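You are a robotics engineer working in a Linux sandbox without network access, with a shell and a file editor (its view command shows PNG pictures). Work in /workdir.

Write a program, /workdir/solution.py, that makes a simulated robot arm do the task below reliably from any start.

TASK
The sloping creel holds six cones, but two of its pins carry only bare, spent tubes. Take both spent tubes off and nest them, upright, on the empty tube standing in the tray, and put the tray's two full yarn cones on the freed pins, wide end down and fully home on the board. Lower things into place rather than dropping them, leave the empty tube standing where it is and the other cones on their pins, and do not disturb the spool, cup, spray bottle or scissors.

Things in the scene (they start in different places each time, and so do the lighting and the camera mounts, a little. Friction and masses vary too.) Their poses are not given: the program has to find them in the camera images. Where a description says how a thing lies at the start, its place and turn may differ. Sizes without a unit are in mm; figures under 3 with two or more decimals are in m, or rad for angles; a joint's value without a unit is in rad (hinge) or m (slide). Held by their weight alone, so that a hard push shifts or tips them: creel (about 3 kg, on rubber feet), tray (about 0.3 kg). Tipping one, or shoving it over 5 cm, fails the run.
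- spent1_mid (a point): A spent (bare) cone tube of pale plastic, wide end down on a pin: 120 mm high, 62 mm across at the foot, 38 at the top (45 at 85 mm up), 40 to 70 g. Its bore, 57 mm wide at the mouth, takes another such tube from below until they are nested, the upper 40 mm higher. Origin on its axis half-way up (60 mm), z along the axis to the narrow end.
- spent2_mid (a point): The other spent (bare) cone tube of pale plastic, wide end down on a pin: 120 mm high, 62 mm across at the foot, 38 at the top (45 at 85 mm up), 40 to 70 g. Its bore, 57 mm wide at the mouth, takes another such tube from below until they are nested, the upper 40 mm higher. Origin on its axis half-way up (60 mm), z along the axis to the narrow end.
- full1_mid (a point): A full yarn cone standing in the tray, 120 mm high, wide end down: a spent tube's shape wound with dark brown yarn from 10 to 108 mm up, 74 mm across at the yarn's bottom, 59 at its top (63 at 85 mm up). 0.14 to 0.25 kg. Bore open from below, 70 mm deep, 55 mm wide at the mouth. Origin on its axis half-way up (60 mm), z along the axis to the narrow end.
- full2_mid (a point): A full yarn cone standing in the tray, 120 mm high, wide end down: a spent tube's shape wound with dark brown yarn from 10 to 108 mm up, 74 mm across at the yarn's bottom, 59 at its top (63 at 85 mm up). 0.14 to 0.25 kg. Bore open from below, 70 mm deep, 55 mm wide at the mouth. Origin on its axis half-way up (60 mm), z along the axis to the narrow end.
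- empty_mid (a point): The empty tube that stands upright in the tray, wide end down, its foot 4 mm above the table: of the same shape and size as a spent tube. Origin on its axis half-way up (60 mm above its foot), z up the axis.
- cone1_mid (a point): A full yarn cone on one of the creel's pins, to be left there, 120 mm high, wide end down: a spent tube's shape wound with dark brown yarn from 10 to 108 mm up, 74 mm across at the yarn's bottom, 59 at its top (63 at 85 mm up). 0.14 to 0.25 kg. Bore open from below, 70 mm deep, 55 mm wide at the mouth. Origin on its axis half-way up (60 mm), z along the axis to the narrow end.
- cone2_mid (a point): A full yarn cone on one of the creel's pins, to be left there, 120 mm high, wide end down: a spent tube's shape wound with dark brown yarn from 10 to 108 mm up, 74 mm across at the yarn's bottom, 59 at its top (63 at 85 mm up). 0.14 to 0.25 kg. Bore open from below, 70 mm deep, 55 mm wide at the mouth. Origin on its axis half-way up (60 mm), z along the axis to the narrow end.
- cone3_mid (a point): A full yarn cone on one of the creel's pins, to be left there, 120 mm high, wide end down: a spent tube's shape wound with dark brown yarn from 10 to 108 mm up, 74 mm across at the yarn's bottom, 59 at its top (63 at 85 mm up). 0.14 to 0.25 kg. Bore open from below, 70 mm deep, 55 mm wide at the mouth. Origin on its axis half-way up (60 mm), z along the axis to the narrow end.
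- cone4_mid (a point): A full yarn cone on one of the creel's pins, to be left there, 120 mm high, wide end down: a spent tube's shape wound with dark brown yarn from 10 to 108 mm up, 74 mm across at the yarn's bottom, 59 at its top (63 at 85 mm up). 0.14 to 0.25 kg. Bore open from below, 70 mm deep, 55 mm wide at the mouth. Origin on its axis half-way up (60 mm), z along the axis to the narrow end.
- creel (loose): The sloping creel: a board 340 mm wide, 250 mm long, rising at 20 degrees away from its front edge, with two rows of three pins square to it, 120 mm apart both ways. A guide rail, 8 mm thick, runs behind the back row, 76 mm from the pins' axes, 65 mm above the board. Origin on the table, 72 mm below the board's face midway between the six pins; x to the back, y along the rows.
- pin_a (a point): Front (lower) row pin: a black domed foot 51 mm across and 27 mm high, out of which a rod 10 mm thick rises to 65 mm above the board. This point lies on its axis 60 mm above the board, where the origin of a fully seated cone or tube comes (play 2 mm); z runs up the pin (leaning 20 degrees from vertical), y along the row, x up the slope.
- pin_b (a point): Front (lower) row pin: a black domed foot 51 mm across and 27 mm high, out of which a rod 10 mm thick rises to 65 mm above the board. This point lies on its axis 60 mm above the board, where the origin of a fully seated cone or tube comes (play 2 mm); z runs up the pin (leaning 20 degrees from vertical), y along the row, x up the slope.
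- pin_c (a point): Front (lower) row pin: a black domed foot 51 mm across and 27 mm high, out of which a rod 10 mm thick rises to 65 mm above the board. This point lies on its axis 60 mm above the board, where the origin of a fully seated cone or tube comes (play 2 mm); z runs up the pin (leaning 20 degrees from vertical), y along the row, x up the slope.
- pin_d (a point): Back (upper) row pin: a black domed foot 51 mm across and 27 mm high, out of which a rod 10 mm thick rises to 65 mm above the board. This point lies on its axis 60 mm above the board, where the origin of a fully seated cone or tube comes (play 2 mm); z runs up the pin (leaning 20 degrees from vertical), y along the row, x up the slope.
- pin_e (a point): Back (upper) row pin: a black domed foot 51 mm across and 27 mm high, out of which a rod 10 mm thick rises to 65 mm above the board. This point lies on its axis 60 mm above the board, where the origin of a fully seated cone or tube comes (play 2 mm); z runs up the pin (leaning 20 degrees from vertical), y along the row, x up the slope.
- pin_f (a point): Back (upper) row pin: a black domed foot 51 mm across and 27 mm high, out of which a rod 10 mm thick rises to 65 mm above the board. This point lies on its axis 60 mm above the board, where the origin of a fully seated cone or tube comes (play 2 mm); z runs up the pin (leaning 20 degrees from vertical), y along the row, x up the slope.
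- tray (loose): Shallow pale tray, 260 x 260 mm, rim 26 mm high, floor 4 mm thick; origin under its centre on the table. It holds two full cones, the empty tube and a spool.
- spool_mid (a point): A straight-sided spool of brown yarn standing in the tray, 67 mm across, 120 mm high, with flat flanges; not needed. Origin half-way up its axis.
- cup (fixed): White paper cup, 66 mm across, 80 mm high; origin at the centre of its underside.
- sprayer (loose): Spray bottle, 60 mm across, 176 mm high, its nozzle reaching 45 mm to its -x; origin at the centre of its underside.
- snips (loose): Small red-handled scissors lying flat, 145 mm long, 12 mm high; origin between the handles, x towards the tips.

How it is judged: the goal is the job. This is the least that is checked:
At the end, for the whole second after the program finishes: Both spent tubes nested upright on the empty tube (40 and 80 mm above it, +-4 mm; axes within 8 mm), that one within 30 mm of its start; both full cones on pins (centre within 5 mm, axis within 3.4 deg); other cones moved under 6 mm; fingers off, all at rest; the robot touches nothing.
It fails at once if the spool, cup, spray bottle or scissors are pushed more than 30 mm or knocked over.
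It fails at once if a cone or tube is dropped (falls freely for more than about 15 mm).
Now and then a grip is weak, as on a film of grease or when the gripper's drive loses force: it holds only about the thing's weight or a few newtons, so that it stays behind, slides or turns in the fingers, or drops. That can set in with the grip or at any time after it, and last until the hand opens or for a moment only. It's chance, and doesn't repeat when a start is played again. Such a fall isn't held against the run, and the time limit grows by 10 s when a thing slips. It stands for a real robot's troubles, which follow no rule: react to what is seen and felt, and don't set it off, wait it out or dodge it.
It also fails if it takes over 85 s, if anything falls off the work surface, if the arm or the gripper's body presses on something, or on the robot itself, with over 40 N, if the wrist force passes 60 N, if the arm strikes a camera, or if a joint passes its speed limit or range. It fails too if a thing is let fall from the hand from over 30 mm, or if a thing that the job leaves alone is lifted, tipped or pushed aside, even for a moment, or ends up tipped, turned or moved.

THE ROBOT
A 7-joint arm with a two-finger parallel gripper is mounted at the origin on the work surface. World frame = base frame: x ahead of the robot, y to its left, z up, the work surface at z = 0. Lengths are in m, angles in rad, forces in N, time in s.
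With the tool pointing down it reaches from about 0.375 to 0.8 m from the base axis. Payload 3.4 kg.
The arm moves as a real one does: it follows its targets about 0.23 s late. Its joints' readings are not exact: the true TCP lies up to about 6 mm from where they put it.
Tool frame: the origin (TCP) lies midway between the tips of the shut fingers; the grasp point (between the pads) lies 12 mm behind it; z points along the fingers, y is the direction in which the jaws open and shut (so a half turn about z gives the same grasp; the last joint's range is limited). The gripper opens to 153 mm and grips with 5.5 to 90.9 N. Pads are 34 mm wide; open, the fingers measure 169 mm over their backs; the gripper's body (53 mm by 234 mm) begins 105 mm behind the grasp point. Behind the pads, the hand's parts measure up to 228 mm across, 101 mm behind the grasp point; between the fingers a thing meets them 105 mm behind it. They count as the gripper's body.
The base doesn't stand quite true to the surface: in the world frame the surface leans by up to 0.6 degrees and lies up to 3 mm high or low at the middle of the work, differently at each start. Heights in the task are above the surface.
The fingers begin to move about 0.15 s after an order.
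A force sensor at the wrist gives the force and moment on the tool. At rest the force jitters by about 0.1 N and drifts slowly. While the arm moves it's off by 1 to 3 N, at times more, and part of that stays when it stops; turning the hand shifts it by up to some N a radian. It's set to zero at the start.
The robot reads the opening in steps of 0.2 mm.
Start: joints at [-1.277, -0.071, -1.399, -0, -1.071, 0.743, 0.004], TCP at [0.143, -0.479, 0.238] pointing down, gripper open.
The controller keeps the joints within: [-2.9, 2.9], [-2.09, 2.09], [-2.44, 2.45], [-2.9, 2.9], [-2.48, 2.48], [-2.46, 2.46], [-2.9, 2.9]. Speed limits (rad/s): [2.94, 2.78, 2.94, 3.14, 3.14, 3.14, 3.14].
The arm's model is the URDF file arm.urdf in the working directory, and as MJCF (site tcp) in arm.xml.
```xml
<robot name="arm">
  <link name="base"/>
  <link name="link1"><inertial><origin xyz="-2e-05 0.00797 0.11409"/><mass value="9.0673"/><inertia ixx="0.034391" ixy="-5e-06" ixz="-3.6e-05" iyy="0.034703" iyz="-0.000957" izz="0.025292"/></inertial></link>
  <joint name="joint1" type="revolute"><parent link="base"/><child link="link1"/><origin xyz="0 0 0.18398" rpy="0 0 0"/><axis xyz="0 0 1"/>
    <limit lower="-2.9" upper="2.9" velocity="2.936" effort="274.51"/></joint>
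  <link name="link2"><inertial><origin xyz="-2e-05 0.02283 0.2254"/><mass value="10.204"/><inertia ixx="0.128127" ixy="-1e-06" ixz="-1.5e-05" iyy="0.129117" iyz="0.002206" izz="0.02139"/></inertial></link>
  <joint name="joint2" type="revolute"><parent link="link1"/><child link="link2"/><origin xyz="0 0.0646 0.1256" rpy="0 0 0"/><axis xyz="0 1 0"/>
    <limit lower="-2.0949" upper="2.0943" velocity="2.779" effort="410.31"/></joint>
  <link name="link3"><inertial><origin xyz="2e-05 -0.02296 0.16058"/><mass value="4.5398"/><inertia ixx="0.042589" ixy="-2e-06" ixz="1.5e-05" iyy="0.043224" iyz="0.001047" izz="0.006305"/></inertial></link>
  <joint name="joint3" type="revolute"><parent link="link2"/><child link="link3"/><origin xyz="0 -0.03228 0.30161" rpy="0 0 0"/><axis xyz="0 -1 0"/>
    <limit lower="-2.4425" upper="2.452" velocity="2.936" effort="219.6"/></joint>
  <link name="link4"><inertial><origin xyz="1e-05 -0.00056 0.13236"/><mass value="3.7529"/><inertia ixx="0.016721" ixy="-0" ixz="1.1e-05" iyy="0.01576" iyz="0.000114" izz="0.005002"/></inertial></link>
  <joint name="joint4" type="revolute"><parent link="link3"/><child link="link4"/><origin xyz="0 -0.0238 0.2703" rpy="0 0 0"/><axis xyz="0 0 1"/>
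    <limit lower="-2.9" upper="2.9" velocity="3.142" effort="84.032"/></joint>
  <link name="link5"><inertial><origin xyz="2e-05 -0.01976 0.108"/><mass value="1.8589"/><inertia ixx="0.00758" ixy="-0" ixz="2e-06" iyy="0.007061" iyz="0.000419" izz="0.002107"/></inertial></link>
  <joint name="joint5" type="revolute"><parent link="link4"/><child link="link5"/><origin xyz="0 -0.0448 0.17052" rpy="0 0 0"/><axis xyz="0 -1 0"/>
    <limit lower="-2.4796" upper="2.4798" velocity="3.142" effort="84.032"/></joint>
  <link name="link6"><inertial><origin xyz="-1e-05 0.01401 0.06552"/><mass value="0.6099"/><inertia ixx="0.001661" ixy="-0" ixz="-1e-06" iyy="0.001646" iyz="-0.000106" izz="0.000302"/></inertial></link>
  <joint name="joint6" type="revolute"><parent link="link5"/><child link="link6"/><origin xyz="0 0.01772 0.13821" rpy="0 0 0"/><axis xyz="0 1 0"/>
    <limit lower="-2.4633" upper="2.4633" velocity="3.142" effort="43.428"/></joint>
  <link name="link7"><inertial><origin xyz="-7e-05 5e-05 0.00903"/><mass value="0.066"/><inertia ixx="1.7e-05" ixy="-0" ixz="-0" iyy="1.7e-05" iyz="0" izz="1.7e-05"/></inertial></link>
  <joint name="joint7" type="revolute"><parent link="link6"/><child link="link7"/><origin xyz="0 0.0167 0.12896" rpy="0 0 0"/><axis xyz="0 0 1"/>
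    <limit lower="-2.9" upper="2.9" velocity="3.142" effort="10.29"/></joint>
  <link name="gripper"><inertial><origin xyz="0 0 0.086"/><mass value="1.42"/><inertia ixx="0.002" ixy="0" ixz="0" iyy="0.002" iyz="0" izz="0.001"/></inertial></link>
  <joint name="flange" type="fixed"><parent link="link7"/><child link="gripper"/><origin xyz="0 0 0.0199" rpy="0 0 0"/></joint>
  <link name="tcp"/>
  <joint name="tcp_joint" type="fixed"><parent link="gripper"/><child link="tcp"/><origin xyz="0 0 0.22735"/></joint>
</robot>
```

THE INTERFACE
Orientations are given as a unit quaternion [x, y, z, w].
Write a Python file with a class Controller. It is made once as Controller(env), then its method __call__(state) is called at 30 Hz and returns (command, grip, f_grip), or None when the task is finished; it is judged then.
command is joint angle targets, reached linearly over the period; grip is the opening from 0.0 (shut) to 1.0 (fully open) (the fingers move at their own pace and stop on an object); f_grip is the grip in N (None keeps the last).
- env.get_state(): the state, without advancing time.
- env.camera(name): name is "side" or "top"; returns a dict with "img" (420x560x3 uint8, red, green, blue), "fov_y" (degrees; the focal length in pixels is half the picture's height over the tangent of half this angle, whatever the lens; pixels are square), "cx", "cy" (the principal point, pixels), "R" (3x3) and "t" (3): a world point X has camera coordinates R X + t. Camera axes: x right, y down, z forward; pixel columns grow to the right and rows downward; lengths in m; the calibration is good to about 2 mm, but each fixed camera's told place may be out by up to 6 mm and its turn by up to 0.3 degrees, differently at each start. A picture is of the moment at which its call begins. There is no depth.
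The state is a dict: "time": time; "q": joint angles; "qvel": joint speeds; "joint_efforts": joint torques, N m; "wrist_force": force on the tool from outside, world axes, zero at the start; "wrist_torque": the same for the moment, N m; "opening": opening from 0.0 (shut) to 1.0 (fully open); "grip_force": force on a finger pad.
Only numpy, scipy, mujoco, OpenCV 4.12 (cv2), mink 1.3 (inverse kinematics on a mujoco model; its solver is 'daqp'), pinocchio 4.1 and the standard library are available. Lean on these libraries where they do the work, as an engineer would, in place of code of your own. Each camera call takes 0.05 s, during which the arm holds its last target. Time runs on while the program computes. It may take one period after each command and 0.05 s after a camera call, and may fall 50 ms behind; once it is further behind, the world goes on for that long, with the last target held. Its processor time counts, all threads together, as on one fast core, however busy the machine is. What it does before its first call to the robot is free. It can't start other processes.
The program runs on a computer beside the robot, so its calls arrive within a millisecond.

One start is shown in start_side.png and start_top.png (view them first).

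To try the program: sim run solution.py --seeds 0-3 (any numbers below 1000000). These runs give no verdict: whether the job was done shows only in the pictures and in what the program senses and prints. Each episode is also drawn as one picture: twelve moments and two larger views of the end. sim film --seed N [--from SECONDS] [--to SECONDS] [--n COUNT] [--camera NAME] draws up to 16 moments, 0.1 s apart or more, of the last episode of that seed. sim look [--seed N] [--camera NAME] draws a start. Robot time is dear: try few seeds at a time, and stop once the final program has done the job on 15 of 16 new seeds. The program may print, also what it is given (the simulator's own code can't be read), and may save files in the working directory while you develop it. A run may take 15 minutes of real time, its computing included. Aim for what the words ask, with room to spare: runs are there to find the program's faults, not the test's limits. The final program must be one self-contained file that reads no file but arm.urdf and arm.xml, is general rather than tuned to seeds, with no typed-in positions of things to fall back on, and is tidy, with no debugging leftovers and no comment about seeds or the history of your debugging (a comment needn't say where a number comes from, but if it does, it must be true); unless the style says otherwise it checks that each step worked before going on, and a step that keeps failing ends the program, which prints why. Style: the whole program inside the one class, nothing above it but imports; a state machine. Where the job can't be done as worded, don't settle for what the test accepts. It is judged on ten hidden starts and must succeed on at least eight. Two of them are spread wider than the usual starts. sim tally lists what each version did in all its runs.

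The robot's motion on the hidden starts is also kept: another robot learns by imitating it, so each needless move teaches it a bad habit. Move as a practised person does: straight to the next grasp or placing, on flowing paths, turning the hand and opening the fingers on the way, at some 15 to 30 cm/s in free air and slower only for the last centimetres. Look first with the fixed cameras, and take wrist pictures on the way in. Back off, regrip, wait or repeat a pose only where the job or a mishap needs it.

View /workdir/start_side.png

View /workdir/start_top.png

```bash
cd /workdir; ls -la; cat arm.xml; sim --help; nproc
```

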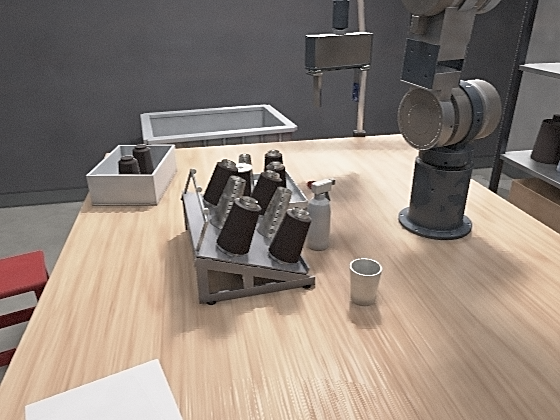

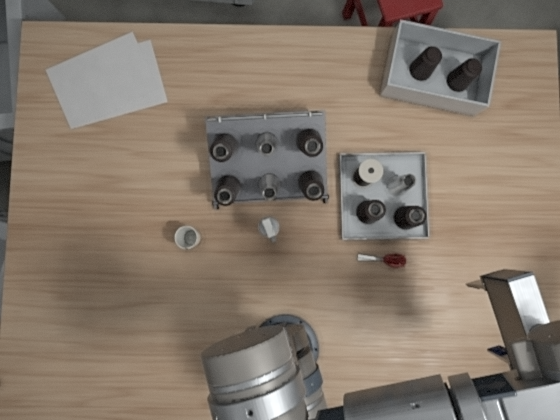

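```text
total 672
drwxr-xr-x  3 agent agent   4096 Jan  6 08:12 .
drwxr-xr-x 23 root  root    4096 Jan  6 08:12 ..
-rw-r--r--  1 agent agent   3488 Jan  1  1970 arm.urdf
-rw-r--r--  1 agent agent   2423 Jan  1  1970 arm.xml
drwxr-xr-x  2 agent agent   4096 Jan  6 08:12 pics
-rw-r--r--  1 agent agent 369670 Jan  1  1970 start_side.png
-rw-r--r--  1 agent agent 291630 Jan  1  1970 start_top.png
<mujoco model="arm">
  <compiler angle="radian" eulerseq="XYZ"/>
  <worldbody>
    <body name="link1" pos="0 0 0.18398" euler="0 0 0">
      <joint name="joint1" axis="0 0 1" range="-2.9 2.9" armature="11.5"/>
      <inertial pos="-2e-05 0.00797 0.11409" mass="9.0673" fullinertia="0.034391 0.034703 0.025292 -5e-06 -3.6e-05 -0.000957"/>
      <body name="link2" pos="0 0.0646 0.1256" euler="0 0 0">
        <joint name="joint2" axis="0 1 0" range="-2.0949 2.0943" armature="19.7"/>
        <inertial pos="-2e-05 0.02283 0.2254" mass="10.204" fullinertia="0.128127 0.129117 0.02139 -1e-06 -1.5e-05 0.002206"/>
        <body name="link3" pos="0 -0.03228 0.30161" euler="0 0 0">
          <joint name="joint3" axis="0 -1 0" range="-2.4425 2.452" armature="10.8"/>
          <inertial pos="2e-05 -0.02296 0.16058" mass="4.5398" fullinertia="0.042589 0.043224 0.006305 -2e-06 1.5e-05 0.001047"/>
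          <body name="link4" pos="0 -0.0238 0.2703" euler="0 0 0">
            <joint name="joint4" axis="0 0 1" range="-2.9 2.9" armature="1.33"/>
            <inertial pos="1e-05 -0.00056 0.13236" mass="3.7529" fullinertia="0.016721 0.01576 0.005002 -0 1.1e-05 0.000114"/>
            <body name="link5" pos="0 -0.0448 0.17052" euler="0 0 0">
              <joint name="joint5" axis="0 -1 0" range="-2.4796 2.4798" armature="0.683"/>
              <inertial pos="2e-05 -0.01976 0.108" mass="1.8589" fullinertia="0.00758 0.007061 0.002107 -0 2e-06 0.000419"/>
              <body name="link6" pos="0 0.01772 0.13821" euler="0 0 0">
                <joint name="joint6" axis="0 1 0" range="-2.4633 2.4633" armature="0.244"/>
                <inertial pos="-1e-05 0.01401 0.06552" mass="0.6099" fullinertia="0.001661 0.001646 0.000302 -0 -1e-06 -0.000106"/>
                <body name="link7" pos="0 0.0167 0.12896" euler="0 0 0">
                  <joint name="joint7" axis="0 0 1" range="-2.9 2.9" armature="0.0309"/>
                  <inertial pos="-7e-05 5e-05 0.00903" mass="0.066" fullinertia="1.7e-05 1.7e-05 1.7e-05 -0 -0 0"/>
                  <body name="gripper" pos="0 0 0.0199" euler="0 0 0">
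                    <inertial pos="0 0 0.086" mass="1.42" diaginertia="0.002 0.002 0.001"/>
                    <site name="tcp" pos="0 0 0.22735"/>
                  </body>
                </body>
              </body>
            </body>
          </body>
        </body>
      </body>
    </body>
  </worldbody>
</mujoco>usage: sim [-h] {run,look,film,tally} ...

positional arguments:
  {run,look,film,tally}

options:
  -h, --help            show this help message and exit
4
```

```bash
cd /workdir; for c in run look film tally; do sim $c --help; done; for s in 1 2 3 4 5 6; do sim look --seed $s; done; ls pics; python3 -c "import matplotlib; print(matplotlib.__version__)"; python3 -c "import mujoco; print(mujoco.__version__)"; pip list 2>/dev/null
```

```text
usage: sim run [-h] [--seeds SEEDS] [--film] program

positional arguments:
  program

options:
  -h, --help     show this help message and exit
  --seeds SEEDS
  --film
usage: sim look [-h] [--seed SEED] [--camera CAMERA]

options:
  -h, --help       show this help message and exit
  --seed SEED
  --camera CAMERA
usage: sim film [-h] [--seed SEED] [--from START] [--to STOP] [--n N]
                [--camera CAMERA]

options:
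  -h, --help       show this help message and exit
  --seed SEED
  --from START
  --to STOP
  --n N
  --camera CAMERA
usage: sim tally [-h] [program]

positional arguments:
  program

options:
  -h, --help  show this help message and exit
picture: /workdir/pics/look_1.png
picture: /workdir/pics/look_2.png
picture: /workdir/pics/look_3.png
picture: /workdir/pics/look_4.png
picture: /workdir/pics/look_5.png
picture: /workdir/pics/look_6.png
look_1.png
look_2.png
look_3.png
look_4.png
look_5.png
look_6.png
3.10.0
Traceback (most recent call last):
  File "<string>", line 1, in <module>
    import matplotlib; print(matplotlib.__version__)
    ^^^^^^^^^^^^^^^^^
ModuleNotFoundError: No module named 'matplotlib'
```

View /workdir/pics/look_1.png

View /workdir/pics/look_2.png

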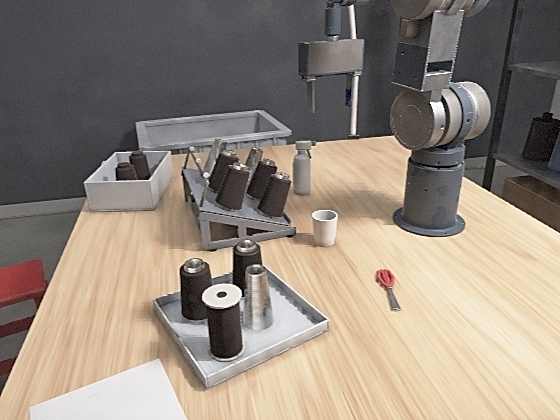

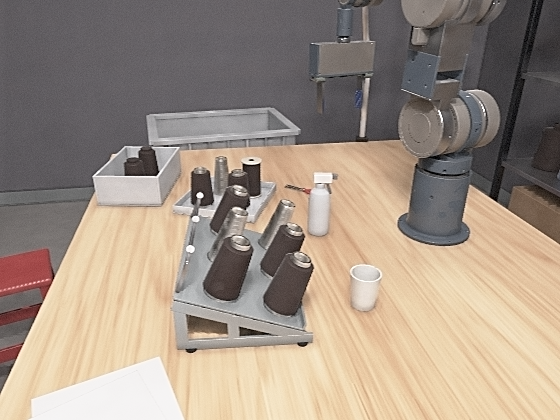

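```bash
cd /workdir; mkdir -p data dev; cat > dev/capture.py <<'E'
import numpy as np, pickle, os, time
class Controller:
    def __init__(self, env):
        self.env=env
    def __call__(self, s):
        d={'state':s}
        for n in ('top','side'):
            d[n]=[self.env.camera(n) for _ in range(2)]
        import hashlib
        h=hashlib.md5(np.asarray(d['top'][0]['t']).tobytes()).hexdigest()[:8]
        pickle.dump(d,open(f'/workdir/data/cap_{h}.pkl','wb'))
        print(h, {k:np.round(v,4) for k,v in s.items()})
        for n in ('top','side'):
            c=d[n][0]; print(n,{k:np.round(v,4) for k,v in c.items() if k!='img'}, -np.array(c['R']).T@np.array(c['t']))
        return None
E
time sim run dev/capture.py --seeds 0-1; ls data pics
```

```text
seed 0: ran (1.5 s)
  peaks (forces smoothed over 0.04 s; joint_speed as a share of its limit): {'wrist_N': 0.03, 'joint_speed': 0.0}
  printed:
    39ddcbc6 {'time': np.float64(0.0), 'q': array([-1.2773e+00, -7.0500e-02, -1.3986e+00,  1.0000e-04, -1.0712e+00,
            7.4280e-01,  3.7000e-03]), 'qvel': array([-0.0006, -0.0003, -0.0005,  0.    ,  0.0005,  0.0008,  0.    ]), 'joint_efforts': array([-1.01400e-01, -3.70366e+01,  4.32677e+01, -1.42550e+00,
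            3.25070e+00,  2.11000e-02,  4.70000e-03]), 'wrist_force': array([0., 0., 0.]), 'wrist_torque': array([-0.0018, -0.0012, -0.0027]), 'grip_force': np.float64(0.0), 'opening': np.float64(1.0006)}
    top {'fov_y': np.float64(53.1902), 'cx': np.float64(281.7306), 'cy': np.float64(204.9616), 'R': array([[-0.0073, -1.    , -0.0035],
           [-0.9949,  0.0077, -0.1009],
           [ 0.1009,  0.0028, -0.9949]]), 't': array([-0.0028,  0.4455,  1.2094])} [ 0.32113415 -0.00952642  1.248131  ]
    side {'fov_y': np.float64(50.1386), 'cx': np.float64(279.9283), 'cy': np.float64(202.444), 'R': array([[-0.9801,  0.1974,  0.0204],
           [ 0.0615,  0.3997, -0.9146],
           [-0.1887, -0.8951, -0.4039]]), 't': array([0.429 , 0.0766, 1.2685])} [0.65507546 1.02014247 0.57373814]
seed 1: ran (1.5 s)
  peaks (forces smoothed over 0.04 s; joint_speed as a share of its limit): {'wrist_N': 0.05, 'joint_speed': 0.0}
  printed:
    30590439 {'time': np.float64(0.0), 'q': array([-1.2773e+00, -7.0500e-02, -1.3986e+00,  1.0000e-04, -1.0712e+00,
            7.4280e-01,  3.7000e-03]), 'qvel': array([-0.0006, -0.0001,  0.0007,  0.0003,  0.    ,  0.0003,  0.0001]), 'joint_efforts': array([ 2.87800e-01, -3.72399e+01,  4.32758e+01, -1.70160e+00,
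            3.23040e+00,  3.64000e-02,  4.70000e-03]), 'wrist_force': array([0., 0., 0.]), 'wrist_torque': array([ 0.0027, -0.0061,  0.0018]), 'grip_force': np.float64(0.0), 'opening': np.float64(1.0006)}
    top {'fov_y': np.float64(53.1902), 'cx': np.float64(281.7306), 'cy': np.float64(204.9616), 'R': array([[-2.010e-02, -9.998e-01, -2.200e-03],
           [-9.946e-01,  2.020e-02, -1.023e-01],
           [ 1.023e-01,  2.000e-04, -9.948e-01]]), 't': array([0.0178, 0.4416, 1.2287])} [0.31390795 0.00868798 1.26742538]
    side {'fov_y': np.float64(50.1386), 'cx': np.float64(279.9283), 'cy': np.float64(202.444), 'R': array([[-0.9757,  0.2186, -0.0126],
           [ 0.0999,  0.3931, -0.9141],
           [-0.1948, -0.8931, -0.4054]]), 't': array([0.4237, 0.0538, 1.2895])} [0.65933612 1.03796659 0.57727669]
2 run
data:
cap_30590439.pkl
cap_39ddcbc6.pkl

pics:
look_1.png
look_2.png
look_3.png
look_4.png
look_5.png
look_6.png

real	0m5.501s
user	0m0.026s
sys	0m0.000s
```

```bash
cd /workdir; sim run dev/capture.py --seeds 2-15 > /tmp/cap.txt; python3 - <<'E'
import re,os
t=open('/tmp/cap.txt').read()
for s,h in re.findall(r'seed (\d+):.*?printed:\s+(\w+)',t,re.S): os.rename(f'data/cap_{h}.pkl',f'data/s{s}.pkl')
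os.rename('data/cap_39ddcbc6.pkl','data/s0.pkl');os.rename('data/cap_30590439.pkl','data/s1.pkl')
import pickle,cv2,numpy as np
D=[pickle.load(open(f'data/s{i}.pkl','rb')) for i in range(16)]
for n in ('top','side'):
    ims=[d[n][0]['img'][:,:,::-1] for d in D]
    if n=='top': ims=[i[50:330,80:500] for i in ims]
    else: ims=[i[110:420,60:480] for i in ims]
    cv2.imwrite(f'pics/all_{n}.png',np.vstack([np.hstack(ims[r*4:r*4+4]) for r in range(4)]))
cv2.imwrite('pics/z.png',cv2.resize(D[0]['top'][0]['img'][90:290,160:460,::-1],None,fx=5,fy=5,interpolation=cv2.INTER_CUBIC))
for d in D: print([(round(d[n][0]['fov_y'],2),np.round(-np.array(d[n][0]['R']).T@d[n][0]['t'],3)) for n in ('top','side')], np.std(d['top'][0]['img'].astype(float)-d['top'][1]['img']))
E
```

View /workdir/pics/all_top.png

View /workdir/pics/all_side.png

View /workdir/pics/z.png

```text
[(53.19, array([ 0.321, -0.01 ,  1.248])), (50.14, array([0.655, 1.02 , 0.574]))] 2.061619290730486
[(53.19, array([0.314, 0.009, 1.267])), (50.14, array([0.659, 1.038, 0.577]))] 2.1076635587596644
[(53.19, array([0.313, 0.016, 1.271])), (50.14, array([0.65 , 1.037, 0.609]))] 2.32926908161111
[(53.19, array([0.315, 0.004, 1.269])), (50.14, array([0.629, 1.046, 0.569]))] 2.105846368983
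[(53.19, array([ 0.312, -0.003,  1.274])), (50.14, array([0.674, 1.012, 0.594]))] 2.1661724161449762
[(53.19, array([0.314, 0.009, 1.257])), (50.14, array([0.638, 1.029, 0.593]))] 2.2902312615674676
[(53.19, array([ 0.35 , -0.008,  1.263])), (50.14, array([0.659, 1.023, 0.581]))] 2.277431631606565
[(53.19, array([ 0.294, -0.012,  1.251])), (50.14, array([0.634, 1.014, 0.596]))] 2.083074779873911
[(53.19, array([0.34 , 0.018, 1.262])), (50.14, array([0.672, 1.025, 0.602]))] 2.2832187657920837
[(53.19, array([0.322, 0.012, 1.271])), (50.14, array([0.672, 1.042, 0.582]))] 2.124139821577505
[(53.19, array([ 0.349, -0.007,  1.279])), (50.14, array([0.676, 1.04 , 0.608]))] 2.2981367110862956
[(53.19, array([0.305, 0.004, 1.274])), (50.14, array([0.659, 1.023, 0.603]))] 2.048588695378827
[(53.19, array([0.315, 0.021, 1.26 ])), (50.14, array([0.634, 1.045, 0.596]))] 2.0664550950546596
[(53.19, array([0.345, 0.002, 1.274])), (50.14, array([0.645, 1.028, 0.598]))] 2.183099960036207
[(53.19, array([0.329, 0.012, 1.264])), (50.14, array([0.644, 1.022, 0.581]))] 2.2683529910862306
[(53.19, array([0.309, 0.002, 1.269])), (50.14, array([0.649, 1.03 , 0.601]))] 1.9813150666742692
```

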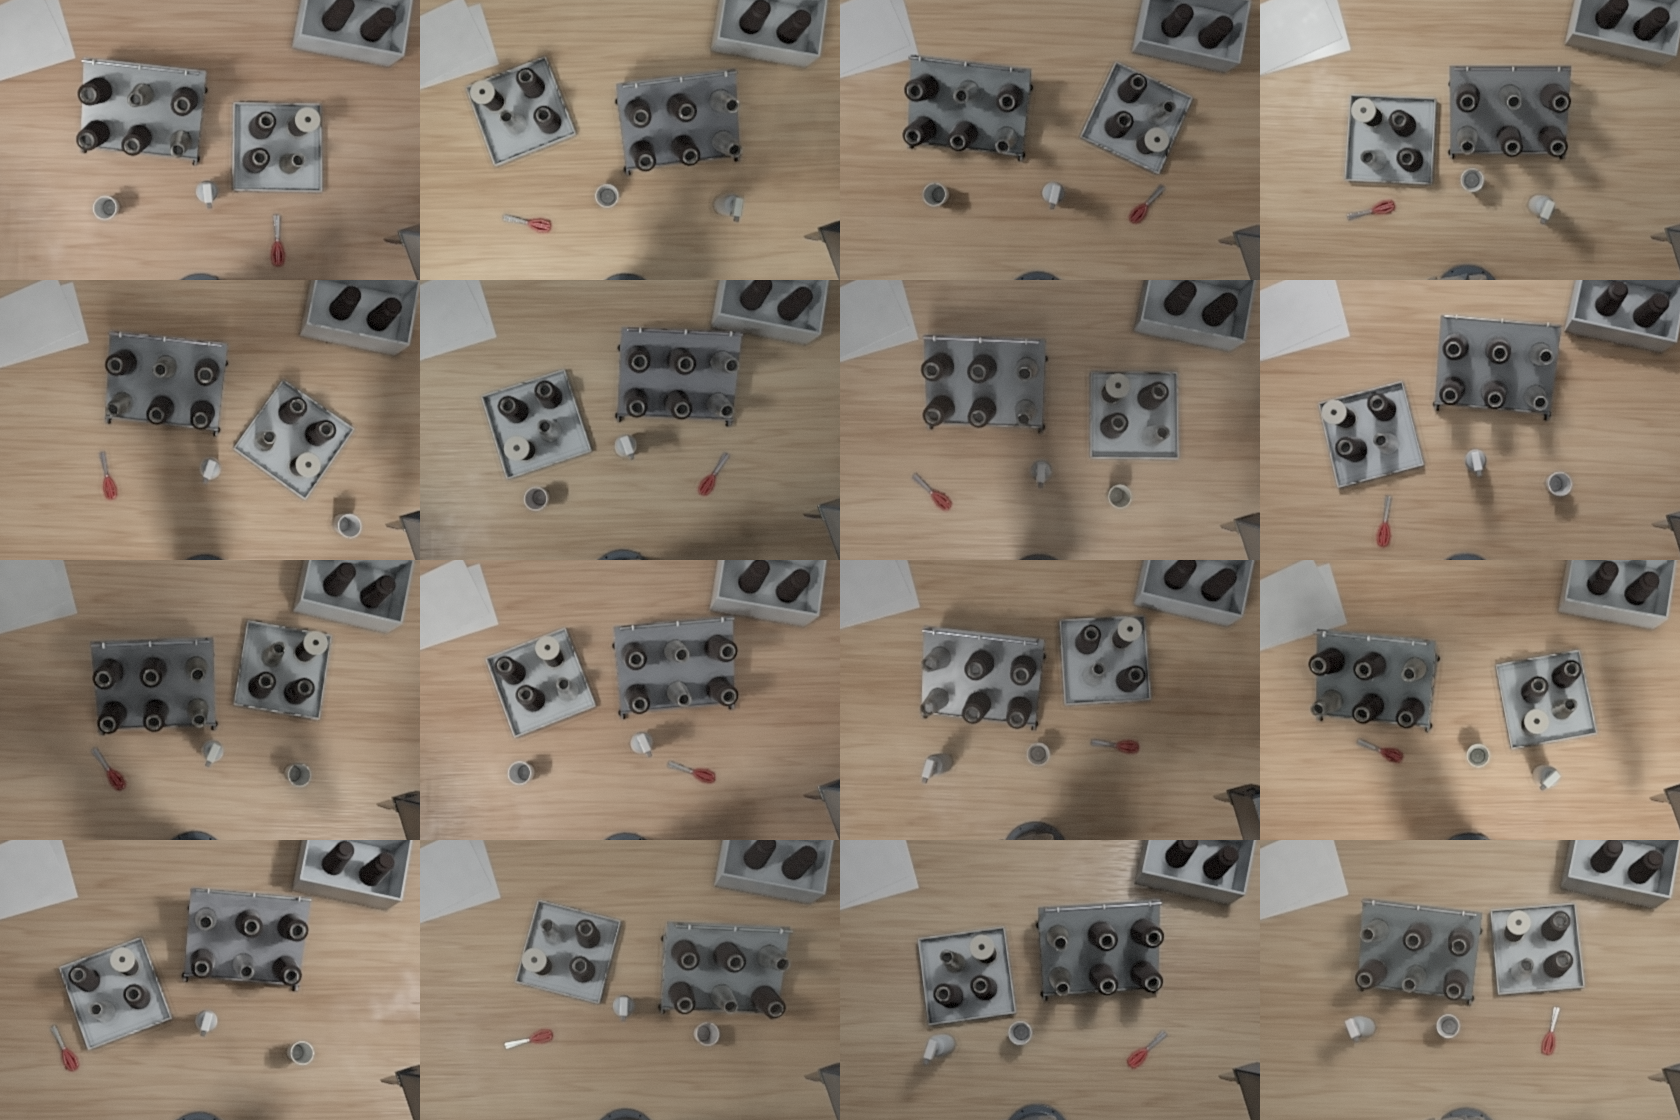

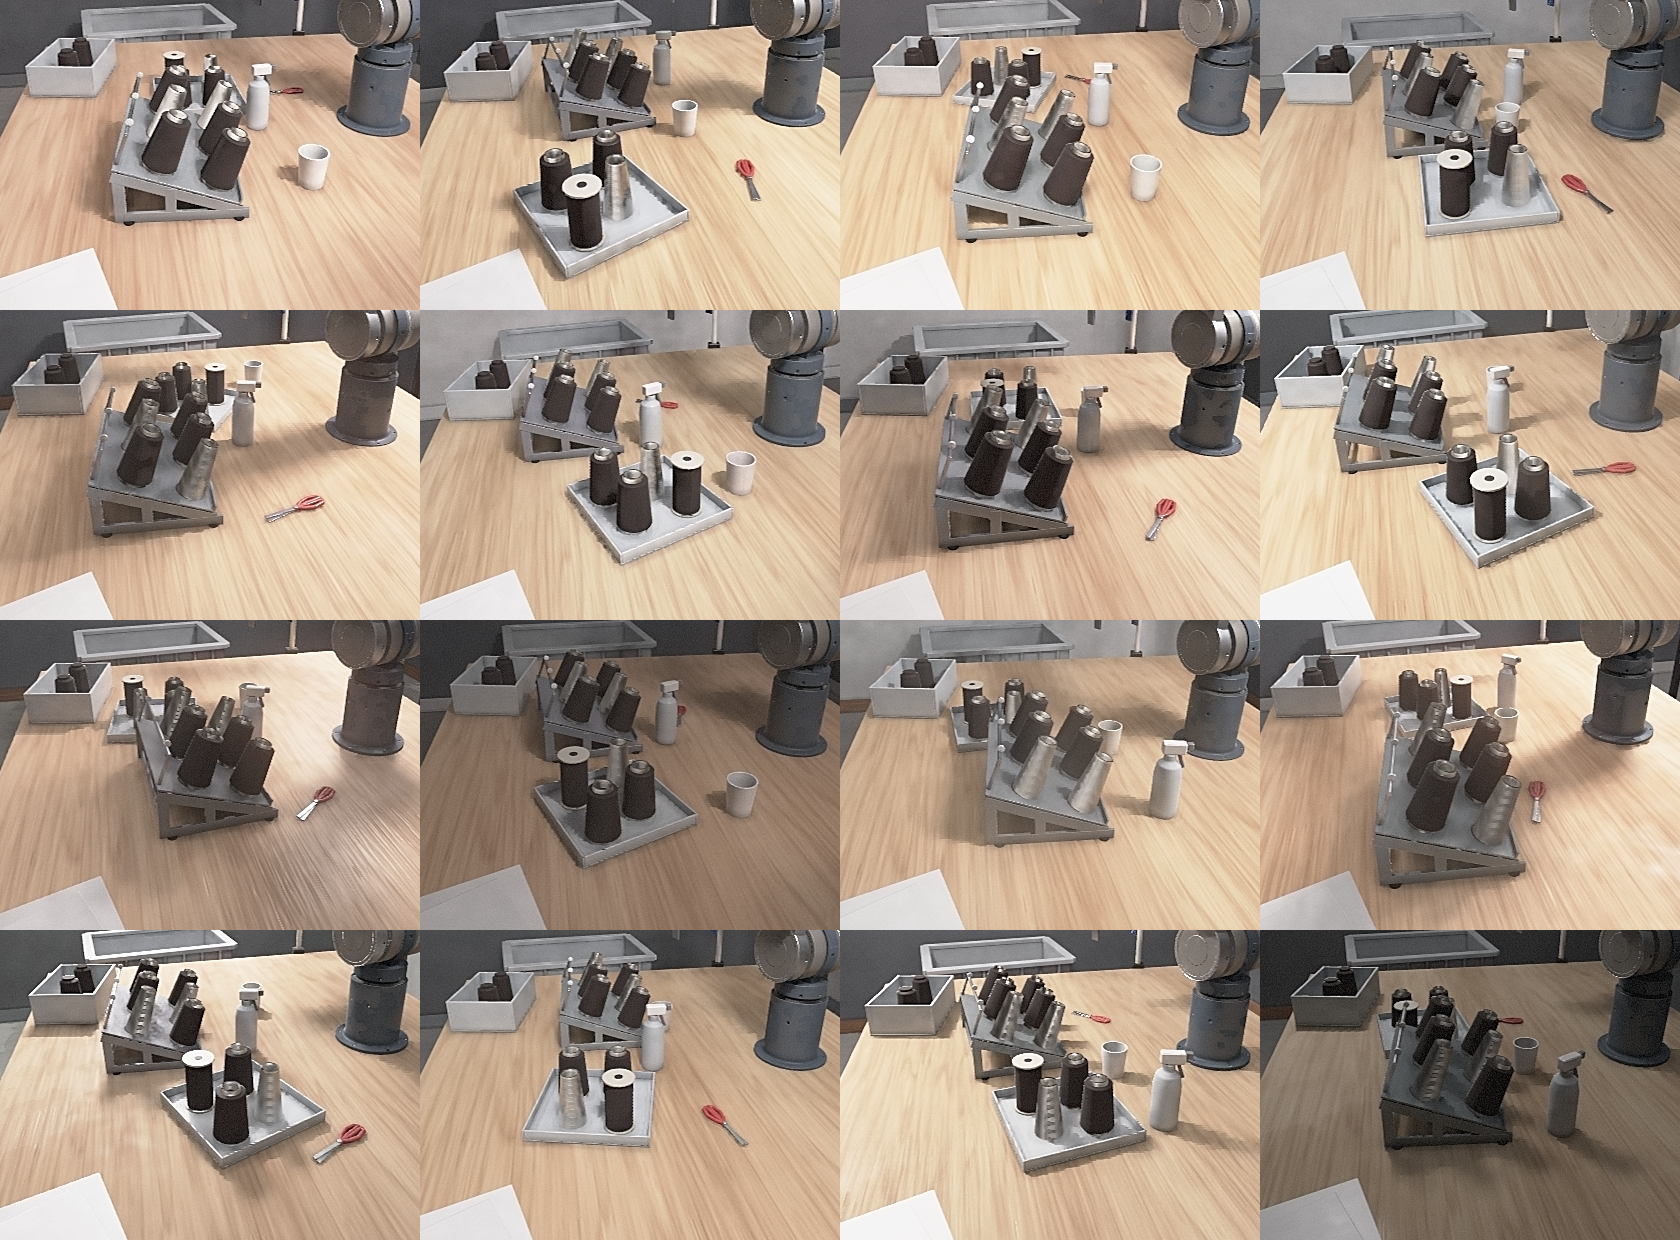

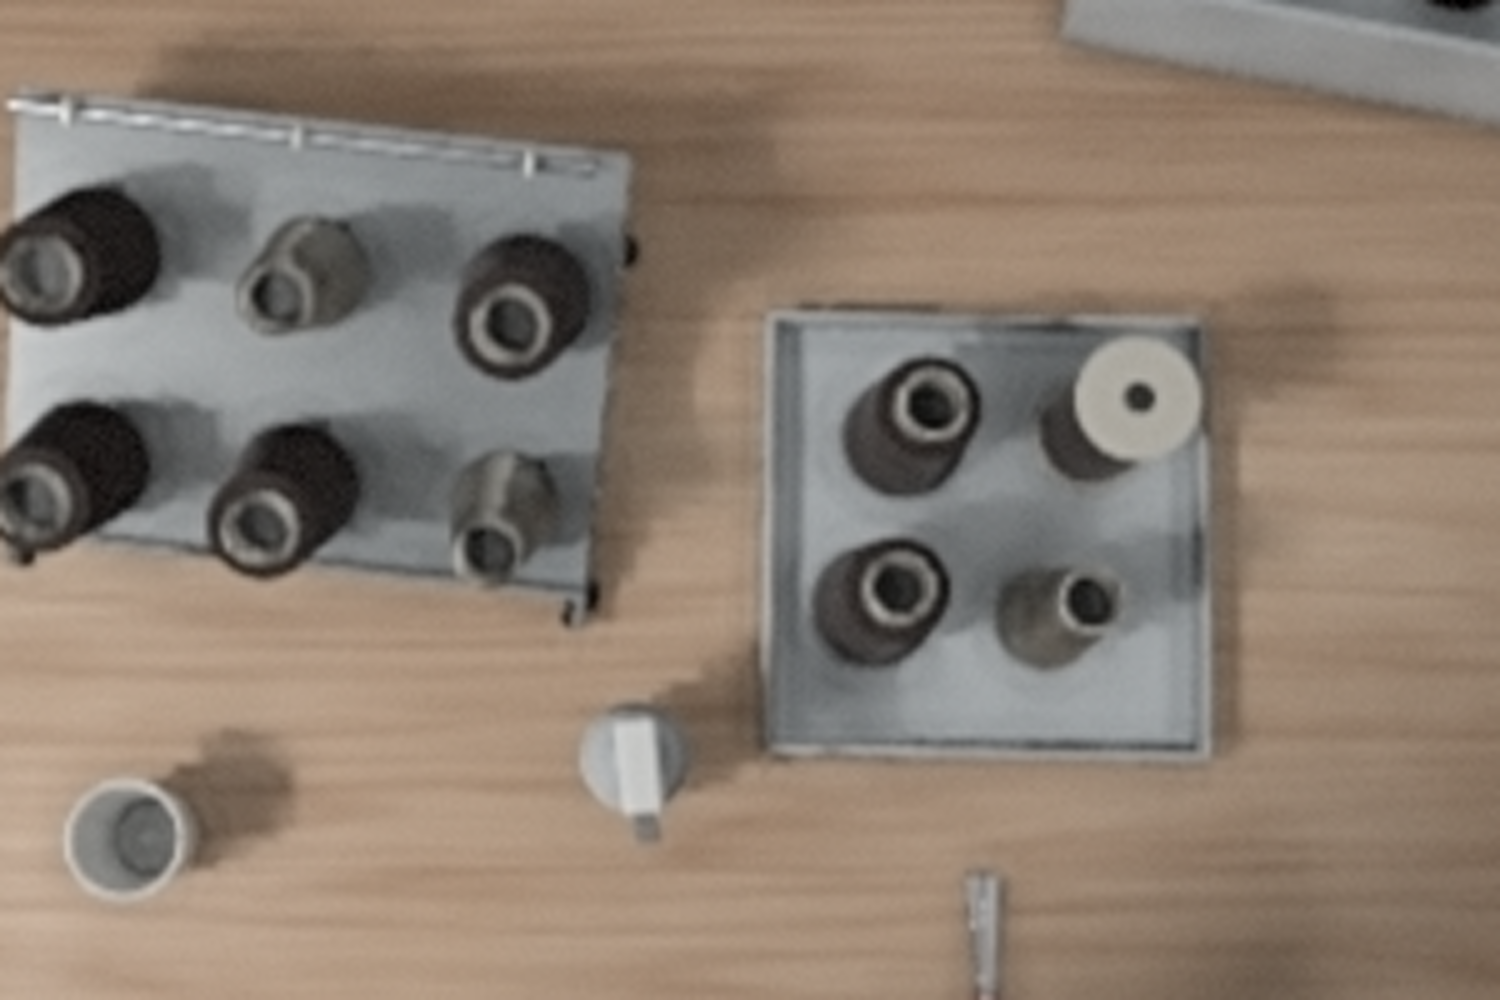

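```bash
cd /workdir; cat > dev/common.py <<'E'
import pickle,cv2,numpy as np
def load(i): return pickle.load(open(f'/workdir/data/s{i}.pkl','rb'))
E
python3 - <<'E'
import sys; sys.path.insert(0,'dev')
from common import *
D=[load(i) for i in range(16)]
cv2.imwrite('pics/a.png',np.vstack([np.hstack([cv2.resize(D[i][n][0]['img'][:,:,::-1],None,fx=1.6,fy=1.6,interpolation=cv2.INTER_CUBIC) for n in('top','side')]) for i in (10,3)]))
rows=[]
for i in (0,8,10,15):
    im=D[i]['top'][0]['img'][90:250,130:420].astype(np.float32)+4
    L=np.log(im)
    g=L.mean(2); c=L[...,0]-L[...,2]; c2=L[...,0]-L[...,1]
    f=lambda a,lo,hi: cv2.resize(np.clip((a-lo)/(hi-lo)*255,0,255).astype(np.uint8),None,fx=2.2,fy=2.2,interpolation=cv2.INTER_CUBIC)
    rows.append(np.hstack([f(g,3,5.4),f(c,-.15,.5),f(c2,-.1,.25)]))
cv2.imwrite('pics/b.png',np.vstack(rows))
E
```

View /workdir/pics/a.png

View /workdir/pics/b.png

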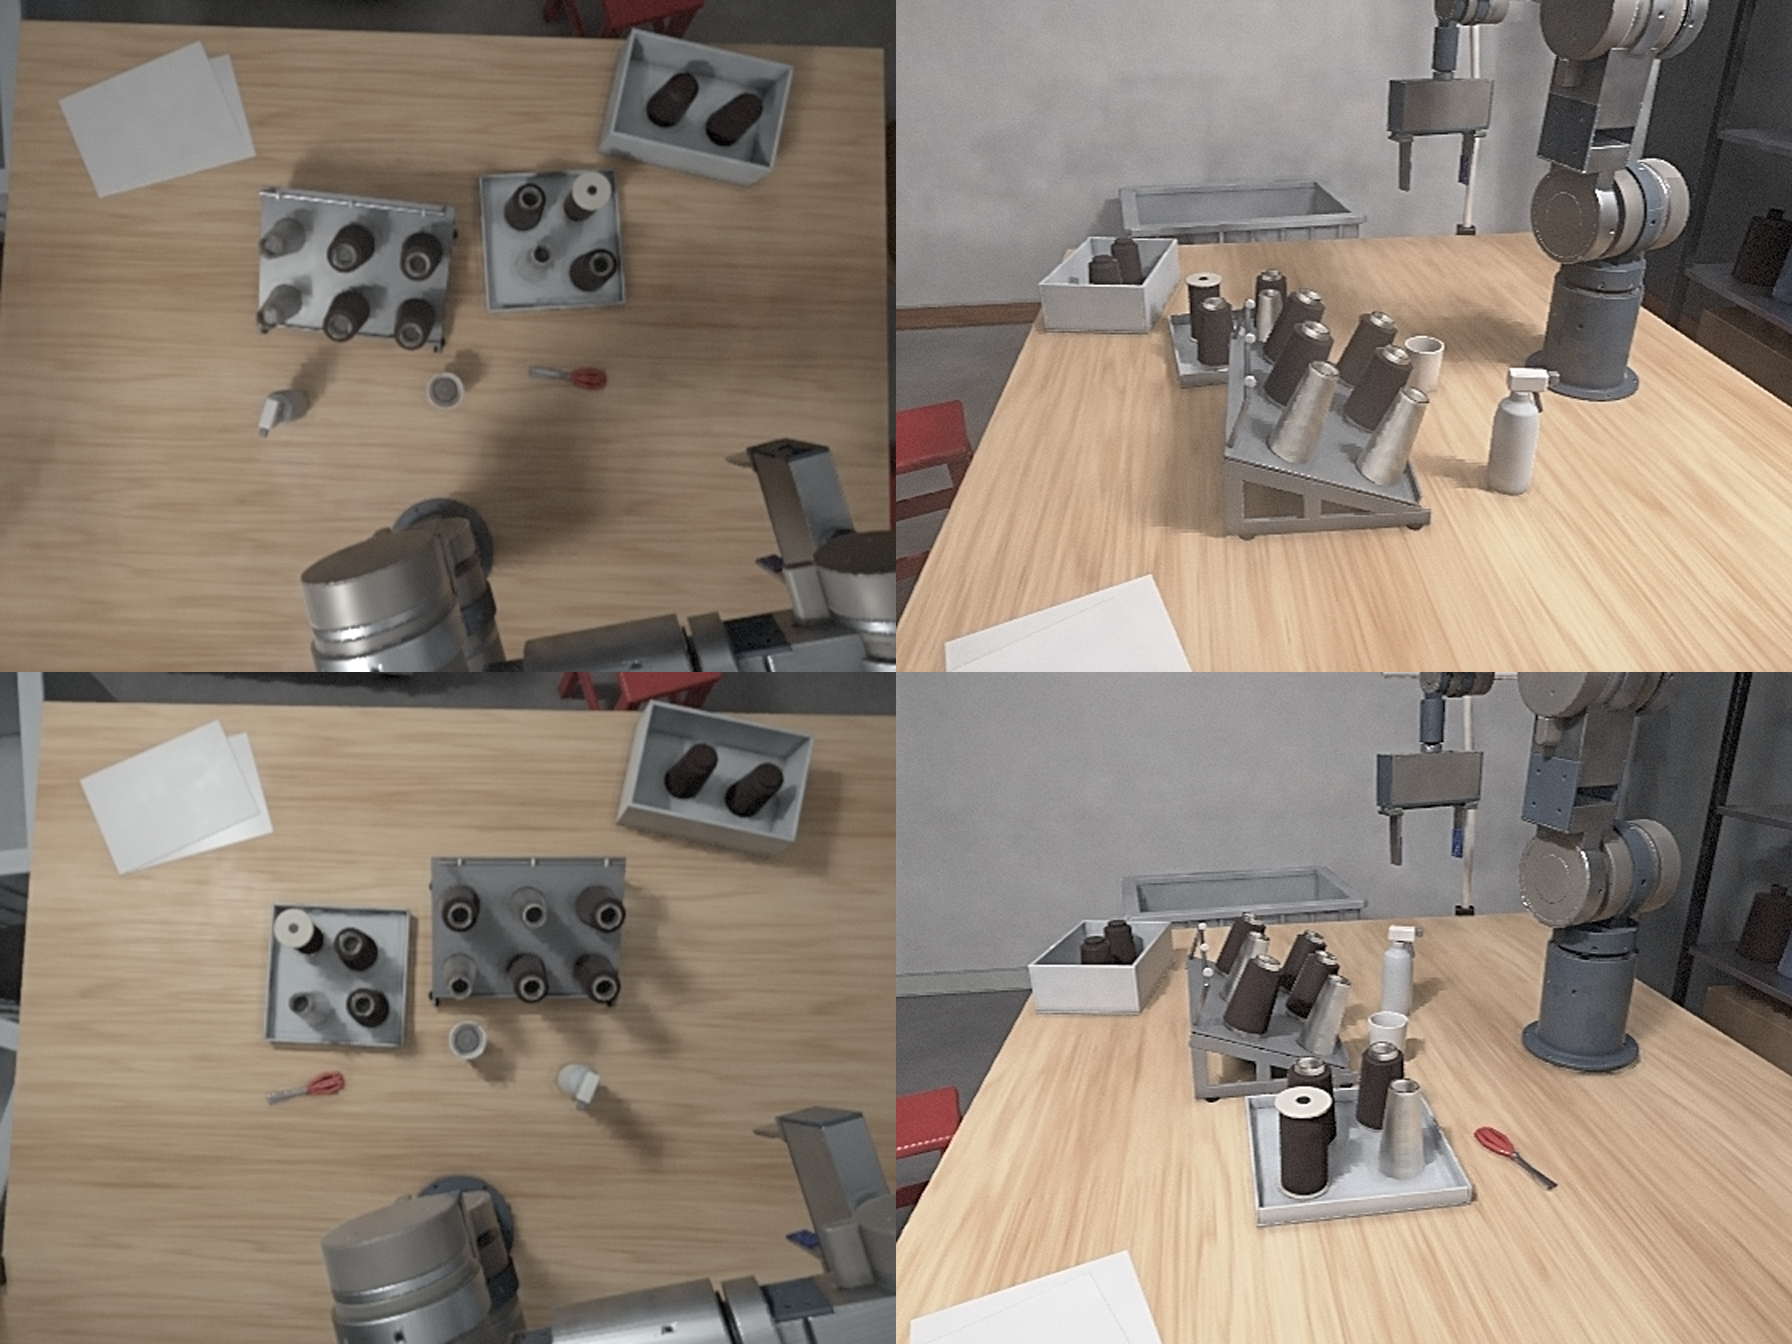

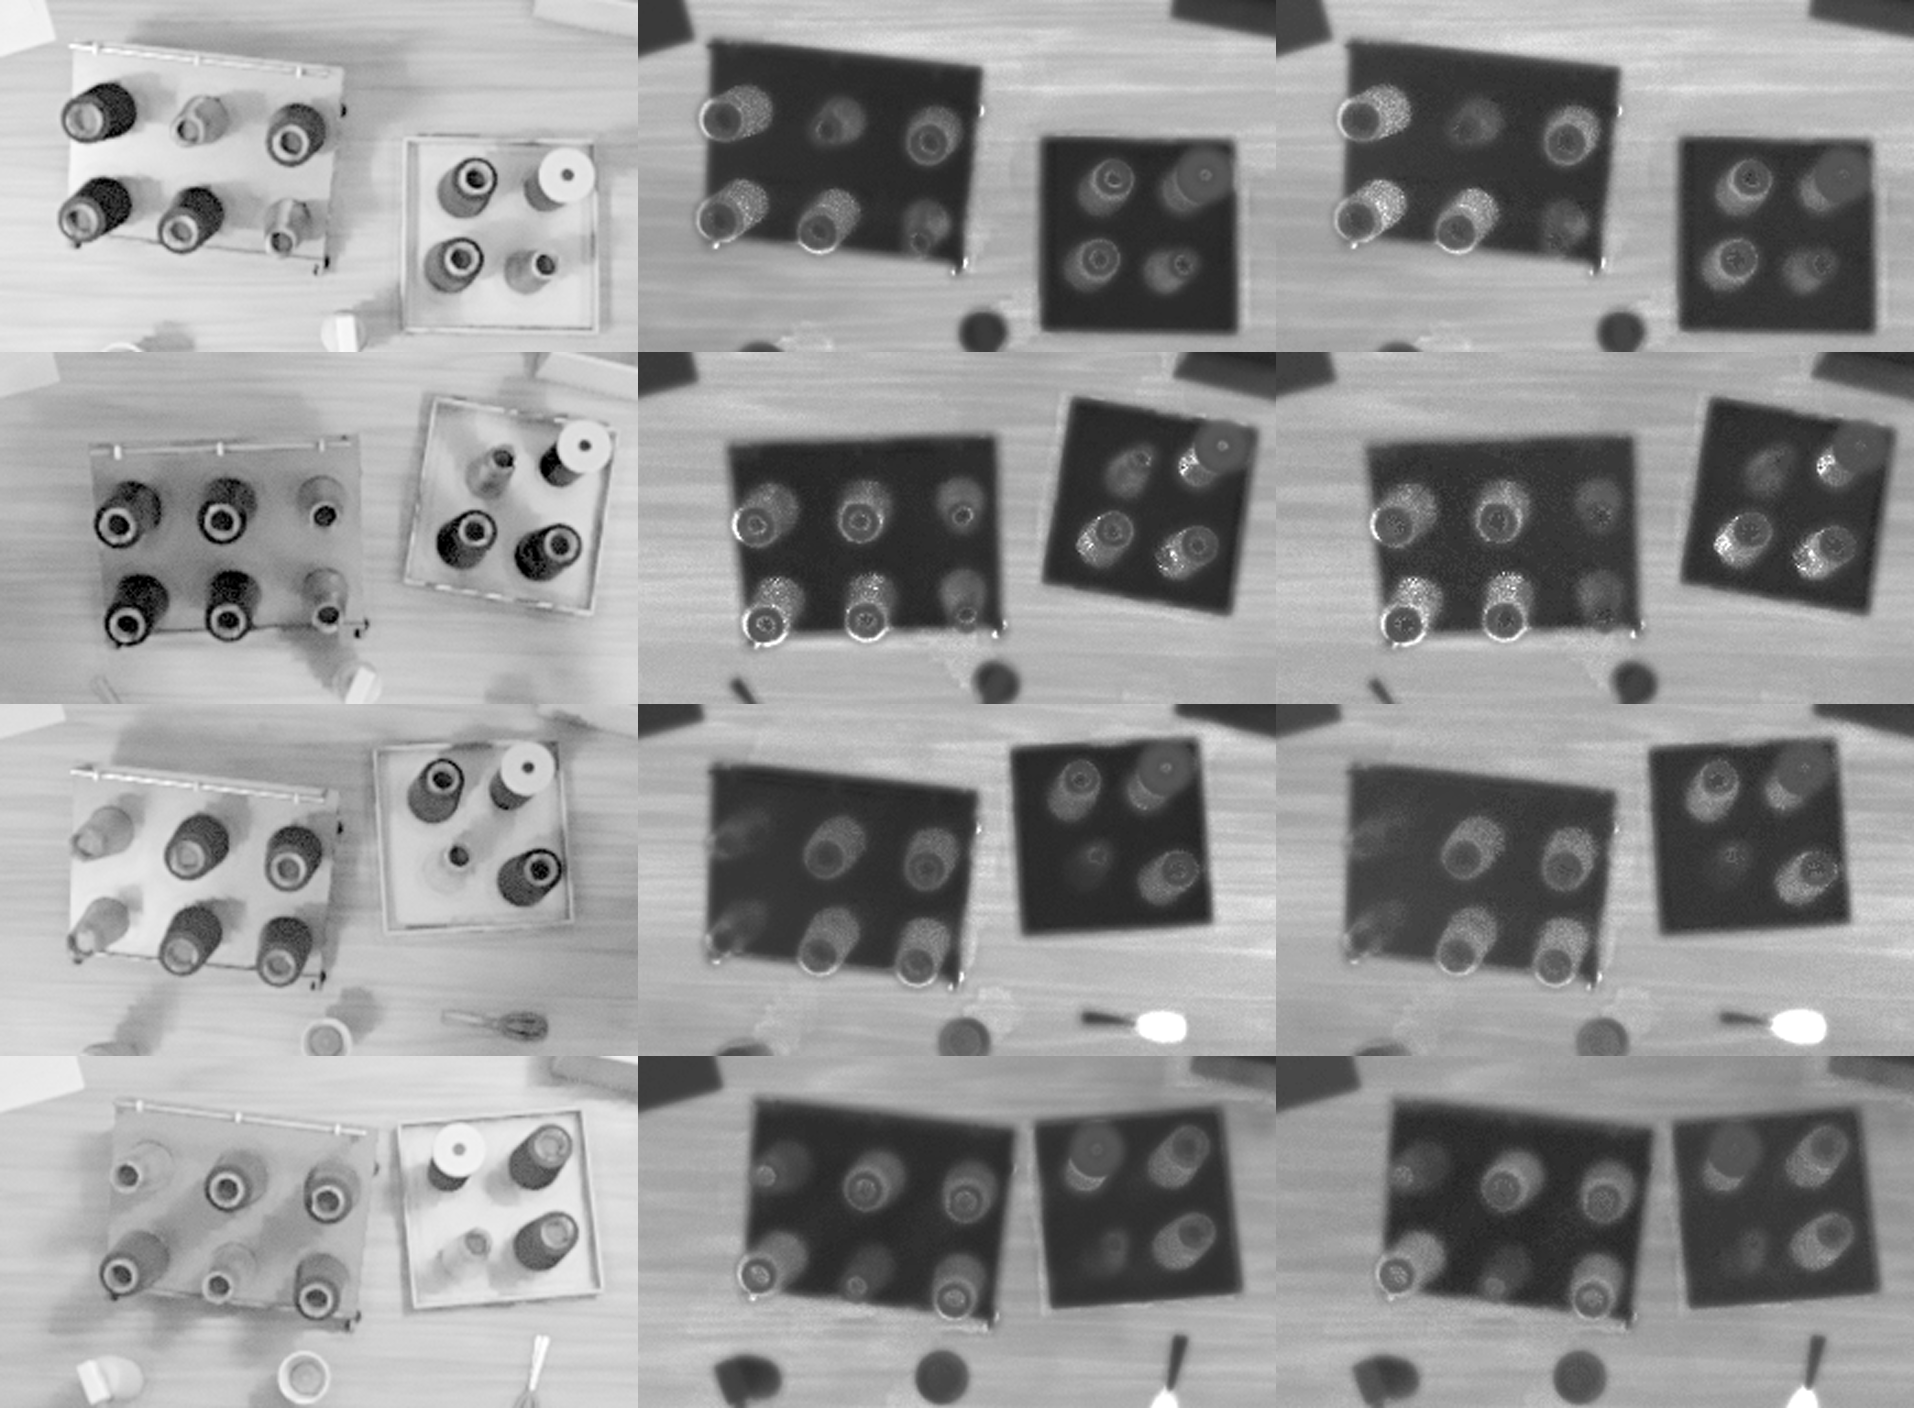

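```bash
cd /workdir; cat >> dev/common.py <<'E'
def K(c): return 210/np.tan(np.radians(c['fov_y'])/2)
def proj(c,X):
    Y=np.asarray(X)@np.array(c['R']).T+c['t']; return K(c)*Y[...,:2]/Y[...,2:]+[c['cx'],c['cy']]
def back(c,uv,z):
    R=np.array(c['R']); o=-R.T@c['t']; uv=np.asarray(uv,float)
    d=np.concatenate([(uv-[c['cx'],c['cy']])/K(c),np.ones(uv.shape[:-1]+(1,))],-1)@R
    return o+d*((z-o[2])/d[...,2:])
E
python3 - <<'E'
import sys; sys.path.insert(0,'dev')
from common import *
np.set_printoptions(precision=1,suppress=True,linewidth=200)
from scipy.ndimage import map_coordinates
P=[]
for i in range(16):
    d=load(i); c=d['top'][0]
    g=cv2.GaussianBlur((c['img'].astype(float)+d['top'][1]['img'])[...,0]/2,(0,0),.7)
    us=np.r_[40:330:6,505:540:4]; vs=[]
    for u in us:
        col=g[:60,u-2:u+3].mean(1); dd=np.gradient(col); k=np.argmax(dd[1:-1])+1
        vs.append(k+.5*(dd[k-1]-dd[k+1])/(dd[k-1]-2*dd[k]+dd[k+1]))
    vs=np.array(vs); ok=np.ones(len(us),bool)
    for _ in range(5):
        p=np.polyfit(us[ok]-280,vs[ok],2); r=vs-np.polyval(p,us-280); ok=abs(r)<max(.4,2*np.std(r[ok]))
    # paper corners
    out=[]
    gg=c['img'][...,2].astype(np.float32)
    for X in ([.965,.725,0],[.795,.64,0]):
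        uv=proj(c,np.array(X)); x,y=np.round(uv).astype(int)
        w=cv2.goodFeaturesToTrack(gg[y-14:y+15,x-14:x+15].copy(),1,.1,3,blockSize=5)[0]+np.float32([x-14,y-14])
        w=cv2.cornerSubPix(gg,w.copy(),(5,5),(-1,-1),(3,30,.01))[0]
        out+=list(back(c,w,0)[:2]*1e3)
    ed=back(c,[[280,p[2]]],0)[0]*1e3
    P.append(out+[ed[0]])
    print(i,'sag px @280:',round(p[0]*280**2,2),'v0',round(p[2],1),ok.sum(),np.array(P[-1]))
print(np.std(P,0))
E
```

```text
0 sag px @280: -0.1 v0 27.6 58 [ 984.4  758.   803.6  667.  1004.9]
1 sag px @280: 0.06 v0 33.8 58 [991.5 702.5 782.7 613.  989.8]
2 sag px @280: -0.12 v0 31.3 58 [1011.4  763.3  831.3  662.6 1007.8]
Traceback (most recent call last):
  File "<stdin>", line 21, in <module>
TypeError: 'NoneType' object is not subscriptable
```

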